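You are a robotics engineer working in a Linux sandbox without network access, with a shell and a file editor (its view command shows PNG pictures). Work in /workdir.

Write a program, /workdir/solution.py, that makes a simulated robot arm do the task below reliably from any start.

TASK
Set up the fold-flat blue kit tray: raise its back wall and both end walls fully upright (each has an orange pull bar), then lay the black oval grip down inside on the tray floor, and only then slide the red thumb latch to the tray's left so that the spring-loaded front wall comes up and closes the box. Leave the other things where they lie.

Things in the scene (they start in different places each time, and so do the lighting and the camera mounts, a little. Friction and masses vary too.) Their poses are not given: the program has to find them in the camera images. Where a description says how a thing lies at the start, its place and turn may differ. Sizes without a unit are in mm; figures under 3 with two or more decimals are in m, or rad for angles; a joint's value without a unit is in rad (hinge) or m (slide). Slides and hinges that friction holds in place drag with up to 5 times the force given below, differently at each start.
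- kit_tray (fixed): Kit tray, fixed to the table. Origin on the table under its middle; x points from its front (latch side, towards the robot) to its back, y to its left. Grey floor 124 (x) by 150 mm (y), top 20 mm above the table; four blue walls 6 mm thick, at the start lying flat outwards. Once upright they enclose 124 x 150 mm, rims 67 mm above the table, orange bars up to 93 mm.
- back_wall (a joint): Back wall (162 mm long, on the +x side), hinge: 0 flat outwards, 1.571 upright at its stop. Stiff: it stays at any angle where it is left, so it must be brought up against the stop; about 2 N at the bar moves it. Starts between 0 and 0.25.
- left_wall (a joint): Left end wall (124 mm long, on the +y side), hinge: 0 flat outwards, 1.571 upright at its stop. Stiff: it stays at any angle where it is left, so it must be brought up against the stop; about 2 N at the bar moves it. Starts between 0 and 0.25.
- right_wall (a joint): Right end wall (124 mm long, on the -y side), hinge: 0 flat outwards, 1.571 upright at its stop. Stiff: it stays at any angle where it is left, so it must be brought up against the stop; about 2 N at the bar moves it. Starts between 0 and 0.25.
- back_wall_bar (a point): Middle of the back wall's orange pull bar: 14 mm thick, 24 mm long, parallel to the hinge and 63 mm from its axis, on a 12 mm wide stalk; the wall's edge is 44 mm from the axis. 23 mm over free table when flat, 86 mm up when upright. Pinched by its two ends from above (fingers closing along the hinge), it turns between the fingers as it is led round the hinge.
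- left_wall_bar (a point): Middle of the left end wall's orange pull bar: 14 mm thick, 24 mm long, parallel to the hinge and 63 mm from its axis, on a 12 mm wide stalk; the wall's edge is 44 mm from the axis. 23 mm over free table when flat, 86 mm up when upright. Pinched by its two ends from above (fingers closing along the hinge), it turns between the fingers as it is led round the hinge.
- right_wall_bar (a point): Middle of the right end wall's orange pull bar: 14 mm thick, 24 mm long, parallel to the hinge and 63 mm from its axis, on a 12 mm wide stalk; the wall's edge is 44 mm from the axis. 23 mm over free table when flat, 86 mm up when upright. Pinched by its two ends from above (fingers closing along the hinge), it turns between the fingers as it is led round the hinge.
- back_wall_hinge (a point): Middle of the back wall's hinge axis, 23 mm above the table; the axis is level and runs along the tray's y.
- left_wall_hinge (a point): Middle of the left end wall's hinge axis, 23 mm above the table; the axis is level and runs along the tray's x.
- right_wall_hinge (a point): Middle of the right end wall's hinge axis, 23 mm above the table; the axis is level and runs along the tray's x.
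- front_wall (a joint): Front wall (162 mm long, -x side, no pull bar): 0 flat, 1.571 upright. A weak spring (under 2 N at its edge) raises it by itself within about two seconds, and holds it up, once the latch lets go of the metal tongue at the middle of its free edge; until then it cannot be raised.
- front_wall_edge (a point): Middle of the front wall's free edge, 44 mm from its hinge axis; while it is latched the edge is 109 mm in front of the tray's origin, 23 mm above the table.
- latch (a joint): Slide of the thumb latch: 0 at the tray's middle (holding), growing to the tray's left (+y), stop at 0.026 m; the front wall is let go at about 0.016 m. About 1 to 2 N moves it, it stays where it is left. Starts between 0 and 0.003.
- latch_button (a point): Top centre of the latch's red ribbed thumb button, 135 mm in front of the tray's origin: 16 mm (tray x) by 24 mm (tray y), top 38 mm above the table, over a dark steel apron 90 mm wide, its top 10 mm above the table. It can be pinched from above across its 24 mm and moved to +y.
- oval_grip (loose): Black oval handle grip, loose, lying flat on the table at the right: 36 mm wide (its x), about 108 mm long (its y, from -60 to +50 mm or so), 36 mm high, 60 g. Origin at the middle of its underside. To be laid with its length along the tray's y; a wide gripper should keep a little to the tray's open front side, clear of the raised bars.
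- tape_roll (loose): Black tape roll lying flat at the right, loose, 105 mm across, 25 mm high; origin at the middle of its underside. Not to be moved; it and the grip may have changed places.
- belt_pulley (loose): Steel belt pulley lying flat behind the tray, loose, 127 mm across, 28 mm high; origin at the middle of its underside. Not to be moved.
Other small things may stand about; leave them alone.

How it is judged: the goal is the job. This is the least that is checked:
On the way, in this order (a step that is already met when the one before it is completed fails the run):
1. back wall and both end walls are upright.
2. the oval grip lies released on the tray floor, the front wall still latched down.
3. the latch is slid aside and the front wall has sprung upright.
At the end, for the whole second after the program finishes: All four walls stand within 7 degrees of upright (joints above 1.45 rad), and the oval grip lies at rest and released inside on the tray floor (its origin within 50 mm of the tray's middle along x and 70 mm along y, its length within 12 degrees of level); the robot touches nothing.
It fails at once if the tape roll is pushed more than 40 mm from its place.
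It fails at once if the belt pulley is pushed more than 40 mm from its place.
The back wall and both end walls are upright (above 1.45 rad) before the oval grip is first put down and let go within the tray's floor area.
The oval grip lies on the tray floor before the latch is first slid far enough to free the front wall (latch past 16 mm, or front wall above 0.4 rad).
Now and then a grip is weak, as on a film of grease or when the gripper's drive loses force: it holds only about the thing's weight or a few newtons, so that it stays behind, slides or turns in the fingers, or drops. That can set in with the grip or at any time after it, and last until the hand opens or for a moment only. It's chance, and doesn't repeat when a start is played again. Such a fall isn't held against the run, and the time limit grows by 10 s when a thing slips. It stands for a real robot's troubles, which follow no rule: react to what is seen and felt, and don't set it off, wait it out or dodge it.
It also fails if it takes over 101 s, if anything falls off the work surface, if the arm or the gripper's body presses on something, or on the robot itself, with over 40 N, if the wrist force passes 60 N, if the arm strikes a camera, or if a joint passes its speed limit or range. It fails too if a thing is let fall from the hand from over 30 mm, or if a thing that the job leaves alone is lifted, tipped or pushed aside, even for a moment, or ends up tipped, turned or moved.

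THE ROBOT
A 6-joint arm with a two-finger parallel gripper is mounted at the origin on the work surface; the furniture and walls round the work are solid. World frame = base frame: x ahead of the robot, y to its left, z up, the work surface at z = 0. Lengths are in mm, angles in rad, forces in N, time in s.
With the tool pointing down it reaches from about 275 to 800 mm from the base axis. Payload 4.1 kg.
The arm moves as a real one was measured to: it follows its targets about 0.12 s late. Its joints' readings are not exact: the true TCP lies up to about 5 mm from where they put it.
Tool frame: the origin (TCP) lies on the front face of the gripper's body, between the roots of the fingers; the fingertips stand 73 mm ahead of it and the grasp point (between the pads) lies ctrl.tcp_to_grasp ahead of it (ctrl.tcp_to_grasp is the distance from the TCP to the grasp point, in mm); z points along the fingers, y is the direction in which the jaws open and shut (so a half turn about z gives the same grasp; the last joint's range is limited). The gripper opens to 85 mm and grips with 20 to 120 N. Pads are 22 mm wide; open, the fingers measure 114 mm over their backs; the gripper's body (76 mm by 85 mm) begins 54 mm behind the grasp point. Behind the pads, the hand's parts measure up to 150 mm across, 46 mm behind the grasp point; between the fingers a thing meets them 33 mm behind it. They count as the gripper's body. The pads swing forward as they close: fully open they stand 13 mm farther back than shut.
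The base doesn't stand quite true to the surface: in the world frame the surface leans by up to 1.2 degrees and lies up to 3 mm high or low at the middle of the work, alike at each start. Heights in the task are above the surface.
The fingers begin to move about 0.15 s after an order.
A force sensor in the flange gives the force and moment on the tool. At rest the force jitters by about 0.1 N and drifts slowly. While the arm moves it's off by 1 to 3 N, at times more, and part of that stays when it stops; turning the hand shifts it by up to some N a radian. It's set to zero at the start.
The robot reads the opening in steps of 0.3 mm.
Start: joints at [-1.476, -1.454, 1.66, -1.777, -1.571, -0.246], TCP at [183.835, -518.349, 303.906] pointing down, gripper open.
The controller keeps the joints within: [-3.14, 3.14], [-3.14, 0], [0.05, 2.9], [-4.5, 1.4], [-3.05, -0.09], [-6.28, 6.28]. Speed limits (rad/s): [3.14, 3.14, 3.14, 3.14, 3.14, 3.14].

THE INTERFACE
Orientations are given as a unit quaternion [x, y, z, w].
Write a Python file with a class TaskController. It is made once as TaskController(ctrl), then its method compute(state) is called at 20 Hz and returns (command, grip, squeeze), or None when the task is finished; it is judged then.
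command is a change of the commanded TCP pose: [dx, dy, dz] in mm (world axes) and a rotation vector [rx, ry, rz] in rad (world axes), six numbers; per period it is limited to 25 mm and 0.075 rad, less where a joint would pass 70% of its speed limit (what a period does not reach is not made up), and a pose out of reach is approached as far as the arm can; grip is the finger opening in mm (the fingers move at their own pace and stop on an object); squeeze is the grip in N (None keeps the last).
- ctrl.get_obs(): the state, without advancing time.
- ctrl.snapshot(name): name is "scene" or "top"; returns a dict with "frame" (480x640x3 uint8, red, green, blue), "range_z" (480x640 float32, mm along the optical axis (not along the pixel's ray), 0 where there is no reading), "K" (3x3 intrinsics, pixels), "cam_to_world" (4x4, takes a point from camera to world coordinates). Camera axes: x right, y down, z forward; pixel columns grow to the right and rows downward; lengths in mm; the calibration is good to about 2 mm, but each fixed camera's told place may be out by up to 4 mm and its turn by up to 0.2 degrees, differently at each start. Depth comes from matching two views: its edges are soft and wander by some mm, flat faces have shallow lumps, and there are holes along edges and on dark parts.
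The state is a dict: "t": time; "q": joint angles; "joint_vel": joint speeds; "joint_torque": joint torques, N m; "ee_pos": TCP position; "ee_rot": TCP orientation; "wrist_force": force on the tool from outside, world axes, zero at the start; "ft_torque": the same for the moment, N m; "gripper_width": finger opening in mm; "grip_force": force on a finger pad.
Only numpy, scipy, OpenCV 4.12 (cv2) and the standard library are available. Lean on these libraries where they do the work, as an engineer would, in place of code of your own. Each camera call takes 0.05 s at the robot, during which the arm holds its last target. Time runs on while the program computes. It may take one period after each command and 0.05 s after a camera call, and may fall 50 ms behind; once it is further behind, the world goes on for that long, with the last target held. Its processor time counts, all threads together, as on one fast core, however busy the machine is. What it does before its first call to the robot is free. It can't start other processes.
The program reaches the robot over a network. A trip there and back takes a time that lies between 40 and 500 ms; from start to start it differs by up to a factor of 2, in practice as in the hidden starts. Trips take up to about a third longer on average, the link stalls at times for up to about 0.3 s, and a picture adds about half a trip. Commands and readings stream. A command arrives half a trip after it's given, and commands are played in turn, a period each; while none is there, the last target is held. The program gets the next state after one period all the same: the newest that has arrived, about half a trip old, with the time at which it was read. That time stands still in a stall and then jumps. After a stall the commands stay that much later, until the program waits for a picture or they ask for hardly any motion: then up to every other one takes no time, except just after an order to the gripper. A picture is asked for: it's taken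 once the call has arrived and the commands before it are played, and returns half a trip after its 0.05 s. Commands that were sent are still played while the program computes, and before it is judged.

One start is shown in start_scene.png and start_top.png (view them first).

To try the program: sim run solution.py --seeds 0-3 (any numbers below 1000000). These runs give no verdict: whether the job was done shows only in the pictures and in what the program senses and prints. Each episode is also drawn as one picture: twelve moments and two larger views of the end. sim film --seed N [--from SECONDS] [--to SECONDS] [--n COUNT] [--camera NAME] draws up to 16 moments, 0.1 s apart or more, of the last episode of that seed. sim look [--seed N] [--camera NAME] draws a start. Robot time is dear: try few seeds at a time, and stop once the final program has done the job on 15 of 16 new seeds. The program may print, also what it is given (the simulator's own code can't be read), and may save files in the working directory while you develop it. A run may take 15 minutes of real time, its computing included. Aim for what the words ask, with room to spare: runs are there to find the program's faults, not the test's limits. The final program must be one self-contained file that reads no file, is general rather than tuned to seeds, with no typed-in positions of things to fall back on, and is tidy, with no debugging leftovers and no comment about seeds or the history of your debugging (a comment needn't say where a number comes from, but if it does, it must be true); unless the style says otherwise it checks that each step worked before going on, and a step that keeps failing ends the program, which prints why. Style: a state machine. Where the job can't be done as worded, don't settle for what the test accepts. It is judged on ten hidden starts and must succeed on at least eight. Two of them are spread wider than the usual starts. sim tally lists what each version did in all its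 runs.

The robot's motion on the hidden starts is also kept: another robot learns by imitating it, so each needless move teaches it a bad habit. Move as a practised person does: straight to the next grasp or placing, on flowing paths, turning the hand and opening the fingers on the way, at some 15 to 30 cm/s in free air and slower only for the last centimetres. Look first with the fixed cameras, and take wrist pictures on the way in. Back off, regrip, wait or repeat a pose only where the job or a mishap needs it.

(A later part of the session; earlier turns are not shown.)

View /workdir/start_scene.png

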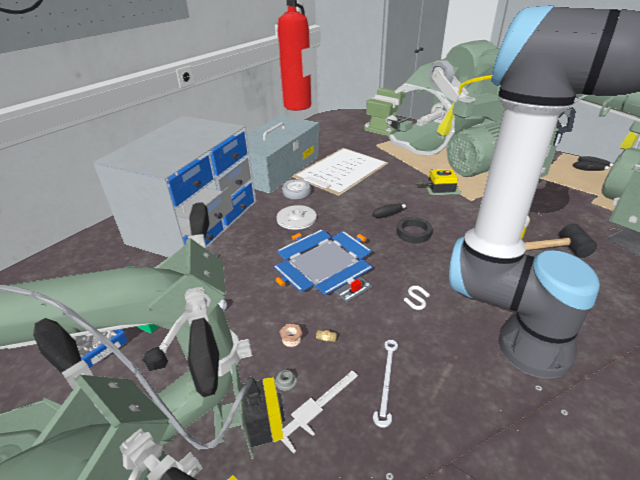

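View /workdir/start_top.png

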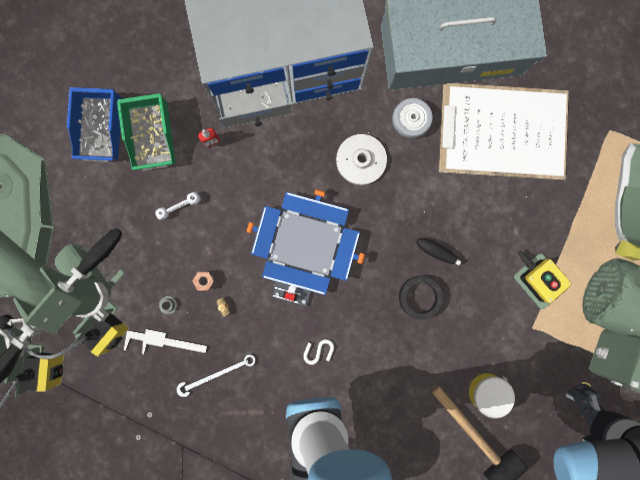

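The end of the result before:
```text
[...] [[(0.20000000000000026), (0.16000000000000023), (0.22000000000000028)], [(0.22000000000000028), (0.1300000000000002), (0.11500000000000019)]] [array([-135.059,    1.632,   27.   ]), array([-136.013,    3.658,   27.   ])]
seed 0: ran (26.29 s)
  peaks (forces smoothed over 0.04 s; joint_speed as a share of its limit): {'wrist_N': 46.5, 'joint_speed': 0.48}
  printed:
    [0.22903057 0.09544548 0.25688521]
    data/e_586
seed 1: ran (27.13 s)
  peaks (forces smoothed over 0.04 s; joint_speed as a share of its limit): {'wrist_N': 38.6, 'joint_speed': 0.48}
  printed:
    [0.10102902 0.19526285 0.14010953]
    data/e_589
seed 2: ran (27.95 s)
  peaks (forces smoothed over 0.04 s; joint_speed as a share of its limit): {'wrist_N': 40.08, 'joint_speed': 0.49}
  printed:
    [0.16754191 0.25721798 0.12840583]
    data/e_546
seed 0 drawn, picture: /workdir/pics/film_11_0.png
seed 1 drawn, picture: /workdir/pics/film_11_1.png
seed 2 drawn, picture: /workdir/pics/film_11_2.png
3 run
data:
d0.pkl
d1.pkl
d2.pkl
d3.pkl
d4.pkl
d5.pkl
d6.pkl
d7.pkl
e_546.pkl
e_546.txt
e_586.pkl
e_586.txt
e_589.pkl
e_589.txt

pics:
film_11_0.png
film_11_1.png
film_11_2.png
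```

View /workdir/pics/film_11_0.png

```bash
cd /workdir; grep -v ' go ' data/e_586.txt | tr -s ' ' | head -200; for f in data/e_*.txt; do echo $f; grep touch $f | tail -26 | head -17| tr -s ' '; done
```

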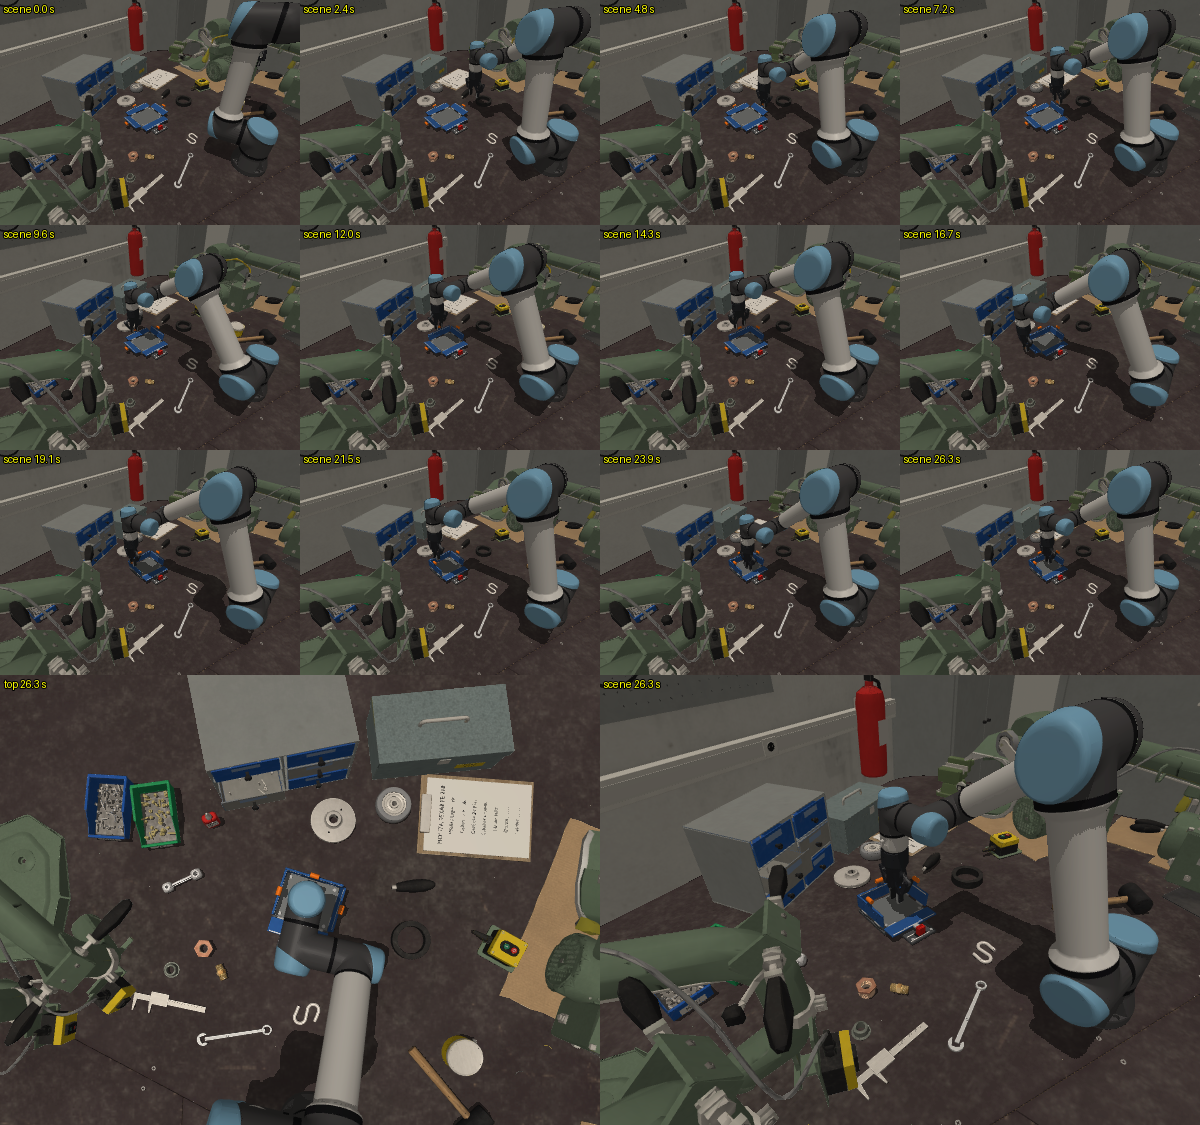

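```text
2.98 close tgt[ 0. -141.4 29.3] tip[ -0.1 -141.3 35.3] F[-0.7 -0.9 -0.1] w48.1 g0.0
3.03 close tgt[ 0. -141.4 29.3] tip[ -0. -141.4 32.5] F[ 0.3 -0.9 -0.6] w48.1 g0.0
3.08 close tgt[ 0. -141.4 29.3] tip[ -0.1 -141.3 30.6] F[ 0.3 -0.3 -0.8] w48.1 g0.0
3.13 close tgt[ 0. -141.4 29.3] tip[ -0.1 -141.3 29.8] F[-0.3 -1.1 -0.9] w48.1 g0.0
3.18 close tgt[ 0. -141.4 29.3] tip[ -0.1 -141.3 29.5] F[-0.1 -1.4 -0.8] w45.4 g0.0
3.23 close tgt[ 0. -141.4 29.3] tip[ -0. -141.3 29.3] F[-0.1 -1.5 -0.8] w38.3 g0.0
3.28 close tgt[ 0. -141.4 29.3] tip[ -0. -141.3 29.3] F[-0.4 -1.3 -0. ] w30.9 g0.0
3.33 close tgt[ 0. -141.4 29.3] tip[ 1.6 -141.4 30. ] F[ 36.6 1. -10.2] w23.8 g18.6
3.38 close tgt[ 0. -141.4 29.3] tip[ 2.2 -141.4 30.4] F[25. 0.5 -7.3] w23.2 g27.9
3.43 close tgt[ 0. -141.4 29.3] tip[ 2.2 -141.3 30.4] F[24.8 0.5 -7.1] w23.2 g27.9
3.48 close tgt[ 0. -141.4 29.3] tip[ 2.2 -141.3 30.4] F[24.7 0.4 -6.8] w23.2 g27.9
3.53 close tgt[ 0. -141.4 29.3] tip[ 2.3 -141.4 30.4] F[24.7 0.8 -6.9] w23.2 g27.9
3.58 close tgt[ 0. -141.4 29.3] tip[ 2.2 -141.4 30.4] F[24.9 0.3 -6.8] w23.2 g27.9
3.63 close tgt[ 0. -141.4 29.3] tip[ 2.2 -141.4 30.4] F[24.5 0.4 -7.2] w23.2 g27.9
3.68 close tgt[ 0. -141.4 29.3] tip[ 2.2 -141.4 30.4] F[24.7 0.7 -7. ] w23.2 g27.9
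3.73 close tgt[ 0. -141.4 29.3] tip[ 2.3 -141.3 30.4] F[24.7 0.7 -7.1] w23.2 g27.9
3.78 centre tgt[ 0.2 -141.4 29.3] tip[ 2.2 -141.3 30.4] F[24.8 0.1 -7.1] w23.2 g27.9
3.83 centre tgt[ 0.5 -141.4 29.3] tip[ 2.3 -141.3 30.4] F[24.5 0.3 -6.9] w23.2 g27.9
3.88 centre tgt[ 0.7 -141.4 29.3] tip[ 2.2 -141.3 30.4] F[24.1 0.4 -6.4] w23.2 g28.0
3.93 centre tgt[ 1. -141.4 29.3] tip[ 2.3 -141.3 30.4] F[21.8 0.6 -5.4] w23.2 g28.1
3.98 centre tgt[ 1.2 -141.4 29.3] tip[ 2.4 -141.3 30.4] F[19.5 0.6 -2.8] w23.2 g28.4
4.03 centre tgt[ 1.4 -141.4 29.3] tip[ 2.5 -141.3 30.3] F[16.4 0.9 -0.7] w23.2 g28.6
4.08 centre tgt[ 1.6 -141.4 29.3] tip[ 2.6 -141.3 30.3] F[14.1 0.7 1. ] w23.2 g28.8
4.13 centre tgt[ 1.7 -141.4 29.3] tip[ 2.7 -141.3 30.3] F[12.2 0.3 3.2] w23.2 g29.0
4.18 centre tgt[ 1.8 -141.4 29.3] tip[ 2.7 -141.3 30.3] F[9.6 0.7 4.1] w23.2 g29.2
4.23 centre tgt[ 1.9 -141.4 29.3] tip[ 2.8 -141.3 30.3] F[8.2 0.7 5.7] w23.2 g29.4
4.28 centre tgt[ 2. -141.4 29.3] tip[ 2.9 -141.3 30.3] F[6.6 0.7 6.2] w23.2 g29.5
4.33 centre tgt[ 2.1 -141.4 29.3] tip[ 2.9 -141.4 30.3] F[5.4 0.4 6.5] w23.2 g29.5
4.38 centre tgt[ 2.1 -141.4 29.3] tip[ 2.9 -141.3 30.2] F[ 4.7 -0. 6.4] w23.2 g29.5
4.43 centre tgt[ 2.2 -141.4 29.3] tip[ 2.9 -141.4 30.2] F[3.8 0.3 6.6] w23.2 g29.5
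4.47 centre tgt[ 2.2 -141.4 29.3] tip[ 3. -141.4 30.2] F[3.6 0.4 6.5] w23.2 g29.5
4.53 centre tgt[ 2.2 -141.4 29.3] tip[ 3. -141.4 30.2] F[ 2.9 -0.1 6.5] w23.2 g29.5
4.58 arc tgt[ 2.3 -140.6 32.4] tip[ 3. -141.4 30.1] F[ 2.9 -0.1 7. ] w23.2 g29.5
4.63 arc tgt[ 2.3 -139.7 35.4] tip[ 3. -141.4 30.1] F[ 2.3 -0.1 7.1] w23.2 g29.5
4.68 arc tgt[ 2.3 -138.6 38.3] tip[ 2.9 -141.3 30.4] F[ 7.8 -3.4 -8.2] w23.2 g27.8
4.73 arc tgt[ 2.4 -137.4 41.2] tip[ 2.8 -141. 31.6] F[ 11.4 -3.3 -11.1] w23.2 g27.5
4.78 arc tgt[ 2.5 -136. 44. ] tip[ 2.8 -140.3 33.7] F[ 11.6 -3.2 -13.4] w23.2 g27.3
4.83 arc tgt[ 2.6 -134.4 46.8] tip[ 2.8 -139.4 36.4] F[ 11.6 -2.9 -13.2] w23.2 g27.2
4.88 arc tgt[ 2.7 -132.7 49.4] tip[ 2.9 -138.3 39.1] F[ 10.8 -3.2 -12.8] w23.2 g27.1
4.93 arc tgt[ 2.9 -130.9 52. ] tip[ 2.9 -137. 41.9] F[ 9.8 -2.6 -13.1] w23.2 g27.1
4.98 arc tgt[ 3. -128.9 54.5] tip[ 2.9 -135.6 44.6] F[ 9.2 -4.8 -12.5] w23.2 g27.0
5.03 arc tgt[ 3. -126.8 56.8] tip[ 2.9 -134.1 47.3] F[ 8.2 -5.5 -11.9] w23.2 g27.0
5.08 arc tgt[ 3.1 -124.6 59.1] tip[ 2.9 -132.5 49.9] F[ 6.5 -6.3 -11.8] w23.2 g27.0
5.13 arc tgt[ 3.2 -122.3 61.2] tip[ 3. -130.7 52.4] F[ 4.8 -7.9 -11.6] w23.2 g27.0
5.18 arc tgt[ 3.2 -119.9 63.3] tip[ 3. -128.8 54.8] F[ 3.9 -9.4 -10.3] w23.2 g27.0
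5.23 arc tgt[ 3.3 -117.5 65.2] tip[ 3. -126.8 57.1] F[ 3.8 -9.2 -9.4] w23.2 g27.1
5.28 arc tgt[ 3.3 -114.9 67. ] tip[ 3.1 -124.7 59.3] F[ 2.8 -10.1 -9.3] w23.2 g27.1
5.33 arc tgt[ 3.3 -112.2 68.7] tip[ 3.1 -122.4 61.4] F[ 0.8 -10.5 -8.6] w23.2 g27.2
5.38 arc tgt[ 3.4 -109.4 70.2] tip[ 3.1 -120.1 63.5] F[ 0.4 -10.8 -6.3] w23.2 g27.2
5.43 arc tgt[ 3.4 -106.6 71.6] tip[ 3.1 -117.7 65.4] F[ -0.2 -13. -6.2] w23.2 g27.3
5.48 arc tgt[ 3.4 -103.7 72.9] tip[ 3.1 -115.1 67.1] F[ -1.2 -13.1 -5. ] w23.2 g27.4
5.53 arc tgt[ 3.3 -100.8 74. ] tip[ 3.2 -112.5 68.8] F[ -1.7 -14. -3.8] w23.2 g27.5
5.58 arc tgt[ 3.3 -97.8 75. ] tip[ 3.2 -109.8 70.3] F[ -3.3 -14.3 -2.2] w23.2 g27.7
5.63 arc tgt[ 3.3 -94.8 75.8] tip[ 3.2 -107. 71.8] F[ -4.3 -14. -1.1] w23.2 g27.8
5.68 arc tgt[ 3.2 -91.7 76.5] tip[ 3.2 -104.1 73.1] F[ -3.7 -14.9 0.5] w23.2 g27.9
5.73 arc tgt[ 3.2 -91. 76.7] tip[ 3.2 -101.2 74.2] F[ -3.6 -15. 2.9] w23.2 g28.0
5.78 arc tgt[ 3.2 -90.2 76.9] tip[ 3.2 -98.3 75.2] F[ -4.7 -15.1 2.8] w23.2 g28.2
5.83 arc tgt[ 3.2 -90.2 76.9] tip[ 3.2 -95.5 76. ] F[ -4.7 -13.6 2. ] w23.2 g28.2
5.88 arc tgt[ 3.2 -90.2 76.9] tip[ 3.2 -93.7 76.5] F[ -3.5 -14. 2.4] w23.2 g28.1
5.93 arc tgt[ 3.2 -90.2 76.9] tip[ 3.2 -92.6 76.8] F[ -3.1 -13.4 1.3] w23.2 g28.1
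5.98 arc tgt[ 3.2 -90.2 76.9] tip[ 3.2 -92. 76.9] F[ -3.4 -13.7 1.6] w23.2 g28.1
6.03 arc tgt[ 3.2 -90.2 76.9] tip[ 3.2 -91.8 76.9] F[ -2.8 -13.4 1.2] w23.2 g28.1
6.08 open tgt[ 3.2 -90.2 76.9] tip[ 3.2 -91.7 77. ] F[ -3. -13.7 1.2] w23.2 g28.1
6.13 open tgt[ 3.2 -90.2 76.9] tip[ 3.2 -91.7 77. ] F[ -3. -13.7 0.9] w23.2 g28.1
6.18 open tgt[ 3.2 -90.2 76.9] tip[ 3.2 -91.7 77. ] F[ -3. -13.6 0.9] w23.2 g28.1
6.23 open tgt[ 3.2 -90.2 76.9] tip[ 3.2 -91.7 77. ] F[ -2.9 -13.6 1. ] w23.2 g28.1
6.28 open tgt[ 3.2 -90.2 76.9] tip[ 3.2 -91.3 76.9] F[-0.9 -1.3 -0.8] w25.5 g0.0
6.33 open tgt[ 3.2 -90.2 76.9] tip[ 3.2 -90.5 76.9] F[-0.7 -0.4 0. ] w33.0 g0.0
6.38 open tgt[ 3.2 -90.2 76.9] tip[ 3.2 -90.3 76.9] F[-0.6 -0.4 -0. ] w40.4 g0.0
6.43 open tgt[ 3.2 -90.2 76.9] tip[ 3.2 -90.2 76.9] F[-0.6 -0.7 0.2] w47.2 g0.0
6.48 open tgt[ 3.2 -90.2 76.9] tip[ 3.2 -90.2 76.9] F[-0.7 -0.5 0.1] w48.1 g0.0
6.53 open tgt[ 3.2 -90.2 76.9] tip[ 3.2 -90.2 76.9] F[-0.5 -0.7 0.3] w48.1 g0.0
8.80 close tgt[129.7 0. 21. ] tip[129.7 -0. 26.9] F[-0.2 -0.4 -0. ] w48.1 g0.0
8.85 close tgt[129.7 0. 21. ] tip[129.6 0. 24.1] F[-1.1 -0.5 -0.2] w48.1 g0.0
8.90 close tgt[129.7 0. 21. ] tip[129.6 0. 22.2] F[-0.8 -1.1 -0.5] w48.1 g0.0
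8.95 close tgt[129.7 0. 21. ] tip[129.6 -0. 21.4] F[-1.5 -1.4 0.4] w48.1 g0.0
9.00 close tgt[129.7 0. 21. ] tip[129.7 -0. 21.1] F[-0.8 -1.5 0.6] w45.4 g0.0
9.05 close tgt[129.7 0. 21. ] tip[129.7 0. 21. ] F[-0.9 -1.8 0.3] w38.3 g0.0
9.10 close tgt[129.7 0. 21. ] tip[129.7 0. 21. ] F[-1.1 -1.3 0.5] w30.9 g0.0
9.15 close tgt[129.7 0. 21. ] tip[129.7 -0.3 21. ] F[ -1.6 -21.2 3.1] w23.5 g11.8
9.20 close tgt[129.7 0. 21. ] tip[129.8 -0.8 21. ] F[-1.9 -7.4 2. ] w23.5 g25.3
9.25 close tgt[129.7 0. 21. ] tip[129.8 -0.8 21. ] F[-2.1 -7.1 2.4] w23.5 g25.3
9.30 close tgt[129.7 0. 21. ] tip[129.8 -0.8 21. ] F[-1.9 -7.1 2.3] w23.5 g25.3
9.35 close tgt[129.7 0. 21. ] tip[129.8 -0.8 21. ] F[-1.8 -7.1 2.2] w23.5 g25.3
9.40 close tgt[129.7 0. 21. ] tip[129.8 -0.8 21. ] F[-1.7 -7.1 2.1] w23.5 g25.3
9.45 close tgt[129.7 0. 21. ] tip[129.8 -0.8 21. ] F[-1.9 -7. 2. ] w23.5 g25.3
9.45 close tgt[129.7 0. 21. ] tip[129.8 -0.8 21. ] F[-1.9 -7. 2. ] w23.5 g25.3
9.55 close tgt[129.7 0. 21. ] tip[129.8 -0.8 21. ] F[-2. -7. 2.3] w23.5 g25.3
9.60 centre tgt[129.7 -0.1 21. ] tip[129.8 -0.8 21. ] F[-2. -7. 2.3] w23.5 g25.3
9.65 centre tgt[129.7 -0.1 21. ] tip[129.8 -0.8 21. ] F[-2. -7.3 2.4] w23.5 g25.3
9.70 centre tgt[129.7 -0.2 21. ] tip[129.8 -0.8 21. ] F[-2. -7.2 2.4] w23.5 g25.3
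9.75 centre tgt[129.7 -0.3 21. ] tip[129.8 -0.8 21. ] F[-2.1 -7.3 2.2] w23.5 g25.3
9.80 centre tgt[129.7 -0.4 21. ] tip[129.8 -0.9 21. ] F[-1.8 -6.4 1.9] w23.5 g25.3
9.85 centre tgt[129.7 -0.4 21. ] tip[129.8 -0.9 21. ] F[-1.3 -6.1 2.3] w23.5 g25.3
9.90 centre tgt[129.7 -0.5 21. ] tip[129.8 -1. 21. ] F[-1.6 -5.8 1.9] w23.5 g25.3
9.95 centre tgt[129.7 -0.5 21. ] tip[129.8 -1. 21. ] F[-1.2 -5.6 2.2] w23.5 g25.3
10.00 centre tgt[129.7 -0.6 21. ] tip[129.8 -1. 21.1] F[-1. -5.5 1.9] w23.5 g25.2
10.05 centre tgt[129.7 -0.7 21. ] tip[129.8 -1. 21. ] F[-1.2 -5.2 1.6] w23.5 g25.2
10.10 centre tgt[129.7 -0.7 21. ] tip[129.8 -1. 21. ] F[-1.1 -4.8 2. ] w23.5 g25.2
10.15 centre tgt[129.7 -0.8 21. ] tip[129.8 -1. 21. ] F[-0.8 -4.2 1.7] w23.5 g25.2
10.20 centre tgt[129.7 -0.8 21. ] tip[129.8 -1. 21. ] F[-0.8 -4.1 1.7] w23.5 g25.2
10.25 centre tgt[129.7 -0.8 21. ] tip[129.8 -1.1 21. ] F[-1. -3.8 2. ] w23.5 g25.2
10.30 centre tgt[129.7 -0.9 21. ] tip[129.8 -1. 21. ] F[-0.5 -3.6 1.8] w23.5 g25.2
10.35 centre tgt[129.7 -0.9 21. ] tip[129.8 -1.1 21. ] F[-0.4 -3.3 1.5] w23.5 g25.2
10.40 arc tgt[129.3 -0.9 24.1] tip[129.8 -1.1 21.1] F[-0.6 -2.9 1.5] w23.5 g25.2
10.45 arc tgt[128.8 -1. 27.2] tip[129.8 -1.1 21. ] F[-0.4 -2.5 1.3] w23.5 g25.2
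10.50 arc tgt[128.1 -1. 30.3] tip[129.7 -1.1 21.4] F[ 2.9 -1.8 -2. ] w23.5 g24.9
10.55 arc tgt[127.3 -1. 33.3] tip[129.5 -1.1 22.9] F[ 4.1 -1.3 -4.8] w23.5 g24.6
10.60 arc tgt[126.3 -1. 36.3] tip[129.1 -1.1 25.2] F[ 4.8 -1.4 -5.2] w23.5 g24.5
10.65 arc tgt[125.2 -1. 39.3] tip[128.5 -1.1 28. ] F[ 4.4 -1.6 -5.1] w23.5 g24.5
10.70 arc tgt[123.9 -1.1 42.2] tip[127.8 -1.1 31. ] F[ 4. -0.9 -4.7] w23.5 g24.4
10.75 arc tgt[122.5 -1.1 45. ] tip[126.9 -1.1 34. ] F[ 2.3 -1.6 -5.3] w23.5 g24.4
10.80 arc tgt[120.9 -1.1 47.7] tip[125.9 -1.1 36.9] F[ 2.6 -1.6 -5.5] w23.5 g24.4
10.85 arc tgt[119.2 -1.1 50.4] tip[124.7 -1.1 39.9] F[ 2.3 -0.9 -5.6] w23.5 g24.4
10.90 arc tgt[117.4 -1.1 52.9] tip[123.3 -1.1 42.7] F[ 3.3 -0.5 -5.9] w23.5 g24.3
10.95 arc tgt[115.4 -1.1 55.4] tip[121.9 -1.1 45.5] F[ 3.5 -0.4 -6.1] w23.5 g24.3
11.00 arc tgt[113.3 -1.1 57.7] tip[120.2 -1.1 48.2] F[ 3.1 0. -6.5] w23.5 g24.3
11.05 arc tgt[111.1 -1.1 60. ] tip[118.5 -1.1 50.8] F[ 3.2 0.1 -5.5] w23.5 g24.3
11.10 arc tgt[108.8 -1.1 62.1] tip[116.6 -1.1 53.3] F[ 2.8 -1.3 -6. ] w23.5 g24.2
11.15 arc tgt[106.4 -1.1 64.1] tip[114.6 -1.1 55.8] F[ 2.4 -0.2 -6.1] w23.5 g24.2
11.20 arc tgt[103.8 -1.1 66. ] tip[112.5 -1.1 58.1] F[ 2.5 0.4 -5.9] w23.5 g24.2
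11.25 arc tgt[101.2 -1.1 67.7] tip[110.3 -1. 60.3] F[ 3. -0. -4.9] w23.5 g24.2
11.30 arc tgt[98.5 -1.1 69.4] tip[108. -1.1 62.5] F[ 3.1 -0.3 -4.4] w23.5 g24.2
11.35 arc tgt[95.8 -1.1 70.9] tip[105.6 -1.1 64.5] F[ 3. 0.5 -4.6] w23.5 g24.2
11.40 arc tgt[92.9 -1.1 72.2] tip[103.1 -1.1 66.3] F[ 4.3 0. -4.1] w23.5 g24.2
11.45 arc tgt[90. -1.1 73.4] tip[100.5 -1.1 68.1] F[ 4.7 0. -4.4] w23.5 g24.3
11.50 arc tgt[87. -1.1 74.5] tip[97.8 -1.1 69.8] F[ 4.5 0.4 -4.3] w23.5 g24.3
11.55 arc tgt[84. -1.1 75.4] tip[95.1 -1. 71.3] F[ 5. 0.9 -3.1] w23.5 g24.3
11.60 arc tgt[81. -1.1 76.1] tip[92.3 -1. 72.6] F[ 4.5 0.2 -2. ] w23.5 g24.3
11.65 arc tgt[77.9 -1.1 76.7] tip[89.4 -1.1 73.8] F[ 5.7 0.4 -1.3] w23.5 g24.4
11.70 arc tgt[77.1 -1.1 76.9] tip[86.4 -1.1 74.9] F[ 5.8 0.1 -1.6] w23.5 g24.4
11.75 arc tgt[76.4 -1.1 77. ] tip[83.5 -1.1 75.8] F[ 6.1 -0.6 -1. ] w23.5 g24.5
11.80 arc tgt[75.6 -1.1 77.1] tip[80.8 -1.1 76.5] F[ 5.7 0.7 -1.1] w23.5 g24.5
11.84 arc tgt[74.9 -1.1 77.2] tip[79.2 -1. 76.9] F[ 5.4 -0.6 -1.5] w23.5 g24.5
11.90 arc tgt[74.1 -1.1 77.3] tip[77.8 -1. 77.2] F[ 6.6 0.3 -1.4] w23.5 g24.5
11.95 arc tgt[73.4 -1.1 77.3] tip[76.9 -1. 77.4] F[ 6.9 0.6 -1. ] w23.5 g24.5
12.00 arc tgt[72.6 -1.1 77.4] tip[76.1 -1. 77.5] F[ 6.3 0.2 -0.4] w23.5 g24.6
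12.05 arc tgt[71.9 -1.1 77.5] tip[75.3 -1. 77.7] F[ 5.6 0.2 -0.4] w23.5 g24.6
12.10 arc tgt[71.1 -1.1 77.5] tip[74.6 -1. 77.8] F[5.9 0.1 0.2] w23.5 g24.7
12.15 arc tgt[70.4 -1.1 77.6] tip[73.8 -1. 77.8] F[6.6 0.5 0.5] w23.5 g24.7
12.20 arc tgt[69.6 -1.1 77.6] tip[73.1 -1. 77.9] F[6. 0.5 0.9] w23.5 g24.7
12.25 arc tgt[68.9 -1.1 77.7] tip[72.3 -1. 78. ] F[5.5 1. 1.1] w23.5 g24.7
12.30 arc tgt[68.1 -1.1 77.7] tip[71.6 -1. 78.1] F[4.9 0.9 0.8] w23.5 g24.7
12.35 arc tgt[67.3 -1.1 77.7] tip[70.8 -1. 78.1] F[5.4 1. 1.6] w23.5 g24.7
12.40 arc tgt[66.6 -1.1 77.7] tip[70.1 -1.1 78.2] F[4.8 0.4 1.5] w23.5 g24.8
12.45 arc tgt[65.8 -1. 77.7] tip[69.4 -1. 78.3] F[5.2 0.3 1.6] w23.5 g24.8
12.50 arc tgt[65.1 -1. 77.7] tip[68.6 -1. 78.3] F[6.6 0.8 1.9] w23.5 g24.8
12.55 arc tgt[64.3 -1. 77.7] tip[67.8 -1. 78.3] F[6.1 0.6 2.1] w23.5 g24.8
12.60 arc tgt[63.6 -1. 77.7] tip[67.1 -1. 78.3] F[6.5 0.9 2. ] w23.5 g24.8
12.65 arc tgt[62.8 -1. 77.7] tip[66.4 -1. 78.3] F[6. 0.6 2. ] w23.5 g24.8
12.70 arc tgt[62.1 -1. 77.6] tip[65.6 -1. 78.3] F[5.9 0.3 1.8] w23.5 g24.8
12.75 arc tgt[61.3 -1. 77.6] tip[64.9 -1. 78.3] F[5.7 0.3 2. ] w23.5 g24.8
12.80 arc tgt[60.5 -1. 77.5] tip[64.5 -1. 78.4] F[18.6 2.2 -5.7] w23.5 g24.0
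12.85 arc tgt[60.5 -1. 77.5] tip[64.3 -1. 78.4] F[26.2 2.4 -9.6] w23.5 g23.5
12.90 arc tgt[60.5 -1. 77.5] tip[64. -1.1 78.4] F[ 33.6 3.3 -12.9] w23.5 g23.1
12.95 arc tgt[60.5 -1. 77.5] tip[63.8 -1.1 78.4] F[ 38.2 3.4 -15.7] w23.5 g22.9
13.00 arc tgt[60.5 -1. 77.5] tip[63.7 -1.1 78.5] F[ 41.9 3.9 -17. ] w23.5 g22.7
13.05 arc tgt[60.5 -1. 77.5] tip[63.7 -1.1 78.4] F[ 42.6 4.1 -17.1] w23.5 g22.6
13.10 open tgt[60.5 -1. 77.5] tip[63.6 -1.1 78.4] F[ 42.9 4.4 -17.4] w23.5 g22.6
13.15 open tgt[60.5 -1. 77.5] tip[63.7 -1.1 78.5] F[ 43.2 4.3 -17. ] w23.5 g22.7
13.20 open tgt[60.5 -1. 77.5] tip[63.7 -1.1 78.5] F[ 43.1 4.5 -16.8] w23.5 g22.7
13.25 open tgt[60.5 -1. 77.5] tip[63.7 -1.1 78.4] F[ 43. 4.3 -16.8] w23.5 g22.7
13.30 open tgt[60.5 -1. 77.5] tip[62.6 -1.1 78.1] F[-0.1 0.3 0.4] w25.8 g0.0
13.35 open tgt[60.5 -1. 77.5] tip[60.8 -1.1 77.4] F[-1.3 -0.7 0.7] w33.0 g0.0
13.40 open tgt[60.5 -1. 77.5] tip[60.6 -1.1 77.4] F[-1.5 -0.7 0.8] w40.4 g0.0
13.45 open tgt[60.5 -1. 77.5] tip[60.5 -1. 77.5] F[-1.7 -0.5 1. ] w47.2 g0.0
13.50 open tgt[60.5 -1. 77.5] tip[60.6 -1. 77.5] F[-1.4 -0.6 0.7] w48.1 g0.0
13.55 open tgt[60.5 -1. 77.5] tip[60.5 -1. 77.5] F[-1.5 -0.6 0.6] w48.1 g0.0
15.82 close tgt[ 0. 140.9 31. ] tip[ -0. 140.9 36.9] F[-0.3 -0.1 0.2] w48.1 g0.0
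15.87 close tgt[ 0. 140.9 31. ] tip[ -0. 140.9 34.1] F[-0.4 0.9 -0.1] w48.1 g0.0
15.92 close tgt[ 0. 140.9 31. ] tip[ -0.1 140.9 32.3] F[-0.2 0.8 -0.5] w48.1 g0.0
15.97 close tgt[ 0. 140.9 31. ] tip[ -0.1 140.9 31.4] F[ 0. 1. -0.1] w48.1 g0.0
16.02 close tgt[ 0. 140.9 31. ] tip[ -0.1 140.9 31.1] F[-0.3 0.7 0.2] w45.4 g0.0
16.07 close tgt[ 0. 140.9 31. ] tip[ -0. 140.9 31. ] F[ 0.1 0.5 -0. ] w38.3 g0.0
16.12 close tgt[ 0. 140.9 31. ] tip[ -0. 140.9 31. ] F[0.2 1. 0.3] w30.9 g1.6
16.17 close tgt[ 0. 140.9 31. ] tip[ 2. 140.9 32. ] F[36. 2. -3.7] w23.8 g17.7
16.22 close tgt[ 0. 140.9 31. ] tip[ 2.6 140.8 32.4] F[24.9 2.2 -2.1] w23.2 g27.3
16.27 close tgt[ 0. 140.9 31. ] tip[ 2.6 140.8 32.4] F[25. 2. -2.2] w23.2 g27.3
16.32 close tgt[ 0. 140.9 31. ] tip[ 2.6 140.8 32.4] F[24.5 2.5 -2.4] w23.2 g27.3
16.37 close tgt[ 0. 140.9 31. ] tip[ 2.6 140.8 32.4] F[24.8 2.4 -2.2] w23.2 g27.3
16.40 close tgt[ 0. 140.9 31. ] tip[ 2.6 140.8 32.4] F[24.6 2.3 -2.5] w23.2 g27.3
16.40 close tgt[ 0. 140.9 31. ] tip[ 2.6 140.8 32.4] F[24.6 2.3 -2.5] w23.2 g27.3
16.52 close tgt[ 0. 140.9 31. ] tip[ 2.6 140.8 32.4] F[24.5 2.5 -2. ] w23.2 g27.3
16.57 close tgt[ 0. 140.9 31. ] tip[ 2.6 140.8 32.4] F[24.9 2.8 -2.3] w23.2 g27.3
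16.62 centre tgt[ 0.2 140.9 31. ] tip[ 2.6 140.8 32.4] F[24.8 2.4 -2.1] w23.2 g27.3
16.67 centre tgt[ 0.5 140.9 31. ] tip[ 2.6 140.8 32.4] F[24.8 2.5 -2.3] w23.2 g27.3
16.72 centre tgt[ 0.7 140.9 31. ] tip[ 2.6 140.8 32.4] F[24.5 2.7 -2. ] w23.2 g27.3
16.77 centre tgt[ 1. 140.9 31. ] tip[ 2.6 140.8 32.4] F[23.5 1.9 -1.7] w23.2 g27.4
16.82 centre tgt[ 1.2 140.9 31. ] tip[ 2.8 140.7 32.4] F[22. 1.7 -0.6] w23.2 g27.5
16.87 centre tgt[ 1.4 140.9 31. ] tip[ 2.8 140.7 32.4] F[19.8 1. 1.1] w23.2 g27.7
16.92 centre tgt[ 1.6 140.9 31. ] tip[ 2.9 140.7 32.3] F[17.9 0.4 2.1] w23.2 g27.8
16.97 centre tgt[ 1.8 140.9 31. ] tip[ 3. 140.8 32.3] F[16. -0.1 1.9] w23.2 g27.8
17.02 centre tgt[ 2. 140.9 31. ] tip[ 3. 140.8 32.2] F[14.7 0.3 2.3] w23.2 g27.8
17.07 centre tgt[ 2.1 140.9 31. ] tip[ 3.1 140.8 32.1] F[13.2 0.2 2.6] w23.2 g27.8
17.12 centre tgt[ 2.3 140.9 31. ] tip[ 3.2 140.8 32.1] F[11.9 0.4 3.2] w23.2 g27.8
17.17 centre tgt[ 2.4 140.9 31. ] tip[ 3.2 140.8 32. ] F[10.4 0.1 3.2] w23.2 g27.9
17.22 centre tgt[ 2.5 140.9 31. ] tip[ 3.3 140.9 31.9] F[9.4 0.3 3. ] w23.2 g27.9
17.27 centre tgt[ 2.6 140.9 31. ] tip[ 3.3 140.9 31.8] F[8.4 0.2 2.9] w23.2 g27.9
17.32 centre tgt[ 2.7 140.9 31. ] tip[ 3.3 140.9 31.8] F[ 7.7 -0.1 3.1] w23.2 g27.9
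17.37 centre tgt[ 2.7 140.9 31. ] tip[ 3.4 140.9 31.8] F[ 6.7 -0.2 3.2] w23.2 g27.9
data/e_546.txt
25.32 touch tgt[-20. 0. 23.] tip[-20. -0. 24.1] F[-0.4 -0.4 -1.7] w24.1 g0.0
25.38 touch tgt[-20. 0. 22.8] tip[-20. -0. 23.8] F[-0.6 -0.6 -1.3] w24.1 g0.0
25.43 touch tgt[-20. 0. 22.5] tip[-20. 0. 23.6] F[-0.8 -0.5 -1. ] w24.1 g0.0
25.48 touch tgt[-20. 0. 22.2] tip[-20. -0. 23.3] F[-1.5 -0.8 -0.4] w24.1 g0.0
25.52 touch tgt[-20. 0. 22.] tip[-20. -0. 23.1] F[-0.6 -0.7 -0.1] w24.1 g0.0
25.57 touch tgt[-20. 0. 21.8] tip[-20. 0. 22.8] F[-0.6 -0.9 -0.3] w24.1 g0.0
25.62 touch tgt[-20. 0. 21.5] tip[-20. 0. 22.6] F[-1. -0.7 -0.4] w24.1 g0.0
25.68 touch tgt[-20. 0. 21.2] tip[-19.9 -0. 22.4] F[-3.3 -2. 6.2] w24.1 g3.3
25.73 touch tgt[-20. 0. 21.2] tip[-19.9 0. 22.4] F[-5.8 -2.7 10.1] w24.1 g5.4
25.77 touch tgt[-20. 0. 21.2] tip[-19.8 0. 22.3] F[-7.6 -3.7 14.4] w24.1 g7.4
25.82 touch tgt[-20. 0. 21.2] tip[-19.8 0. 22.3] F[-9.5 -4.4 18.4] w24.1 g9.5
25.88 touch tgt[-20. 0. 21.2] tip[-19.7 0. 22.2] F[-10.6 -5.1 20.9] w24.1 g10.6
25.93 touch tgt[-20. 0. 21.2] tip[-19.7 0. 22.2] F[-10.6 -4.9 21.7] w24.1 g10.9
25.98 touch tgt[-20. 0. 21.2] tip[-19.7 0.1 22.2] F[-10.9 -5.4 21.5] w24.1 g10.9
26.02 touch tgt[-20. 0. 21.2] tip[-19.7 0.1 22.2] F[-10.9 -5.1 21.3] w24.1 g10.9
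26.07 touch tgt[-20. 0. 21.2] tip[-19.7 0. 22.2] F[-10.9 -5.3 21.2] w24.1 g10.9
26.12 touch tgt[-20. 0. 22.2] tip[-19.7 0. 22.2] F[-10.9 -5.3 21.2] w24.1 g10.9
data/e_586.txt
23.67 touch tgt[-20. 0. 23.] tip[-20. 0. 23.9] F[-0.3 -1.2 -0. ] w24.1 g0.0
23.72 touch tgt[-20. 0. 22.8] tip[-20. -0. 23.7] F[-0.3 -1. 0.4] w24.1 g0.0
23.77 touch tgt[-20. 0. 22.5] tip[-20. 0. 23.4] F[-0.1 -1. 0.2] w24.1 g0.0
23.81 touch tgt[-20. 0. 22.2] tip[-20. -0. 23.2] F[-0. -0.8 0.2] w24.1 g0.0
23.87 touch tgt[-20. 0. 22.] tip[-20. 0. 22.9] F[-0.3 -0.8 -0. ] w24.1 g0.0
23.92 touch tgt[-20. 0. 21.8] tip[-20. 0. 22.7] F[ 0. -0.9 -0.2] w24.1 g0.0
23.97 touch tgt[-20. 0. 21.5] tip[-20. 0. 22.4] F[-0.6 -0.5 1.1] w24.1 g1.0
24.02 touch tgt[-20. 0. 21.2] tip[-19.9 0. 22.3] F[-3.5 -1. 6.1] w24.1 g3.4
24.07 touch tgt[-20. 0. 21.2] tip[-19.8 0. 22.3] F[-5.3 -1.4 10.2] w24.1 g5.4
24.12 touch tgt[-20. 0. 21.2] tip[-19.8 0. 22.2] F[-7. -1.5 14.2] w24.1 g7.3
24.17 touch tgt[-20. 0. 21.2] tip[-19.8 0.1 22.1] F[-8.5 -2. 16.5] w24.1 g8.6
24.22 touch tgt[-20. 0. 21.2] tip[-19.8 0. 22.1] F[-8.6 -2. 17.5] w24.1 g8.9
24.27 touch tgt[-20. 0. 21.2] tip[-19.8 0. 22.1] F[-9. -2.2 17.4] w24.1 g8.9
24.32 touch tgt[-20. 0. 21.2] tip[-19.7 0. 22.1] F[-8.9 -2.2 17.2] w24.1 g8.9
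24.37 touch tgt[-20. 0. 21.2] tip[-19.7 0.1 22.1] F[-9. -2. 17.3] w24.1 g8.9
24.42 touch tgt[-20. 0. 21.2] tip[-19.8 0. 22.1] F[-8.9 -2.3 17.3] w24.1 g8.9
24.47 touch tgt[-20. 0. 22.2] tip[-19.8 0.1 22.1] F[-8.8 -2.3 17.4] w24.1 g8.9
data/e_589.txt
24.48 touch tgt[-20. 0. 23.8] tip[-20. -0. 24.8] F[-0.4 0. -0.4] w24.1 g0.0
24.52 touch tgt[-20. 0. 23.5] tip[-20. 0. 24.6] F[ 0.2 0.3 -0.6] w24.1 g0.0
24.57 touch tgt[-20. 0. 23.2] tip[-20. 0. 24.4] F[-0.3 0.3 -0.1] w24.1 g0.0
24.62 touch tgt[-20. 0. 23.] tip[-20. -0. 24.1] F[-0. 0.6 -0.4] w24.1 g0.0
24.68 touch tgt[-20. 0. 22.8] tip[-20. 0. 23.8] F[ 0.2 0.4 -0.3] w24.1 g0.0
24.73 touch tgt[-20. 0. 22.5] tip[-20. 0. 23.6] F[0.2 0.5 0.4] w24.1 g0.0
24.77 touch tgt[-20. 0. 22.2] tip[-20. 0. 23.3] F[0.3 0.2 0.4] w24.1 g0.2
24.82 touch tgt[-20. 0. 22.] tip[-19.9 0. 23.2] F[-2.3 1.3 5.4] w24.1 g2.7
24.88 touch tgt[-20. 0. 22.] tip[-19.9 -0. 23.1] F[-4.7 1.8 10.1] w24.1 g5.0
24.92 touch tgt[-20. 0. 22.] tip[-19.8 -0. 23.1] F[-6.2 2.6 13.4] w24.1 g6.6
24.98 touch tgt[-20. 0. 22.] tip[-19.8 -0. 23. ] F[-9. 3.4 18. ] w24.1 g9.2
25.02 touch tgt[-20. 0. 22.] tip[-19.8 -0. 23. ] F[-9.8 3.7 20.4] w24.1 g10.0
25.07 touch tgt[-20. 0. 22.] tip[-19.8 -0. 23. ] F[-10.1 3.7 20.6] w24.1 g10.2
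25.12 touch tgt[-20. 0. 22.] tip[-19.8 -0. 23. ] F[-10.6 3.8 20.3] w24.1 g10.2
25.18 touch tgt[-20. 0. 22.] tip[-19.8 -0. 23. ] F[-10. 3.8 20.6] w24.1 g10.2
25.23 touch tgt[-20. 0. 22.] tip[-19.8 0. 23. ] F[-10.7 3.7 20.5] w24.1 g10.2
25.27 touch tgt[-20. 0. 22.9] tip[-19.8 -0. 23. ] F[-10.5 3.6 20.8] w24.1 g10.2
```

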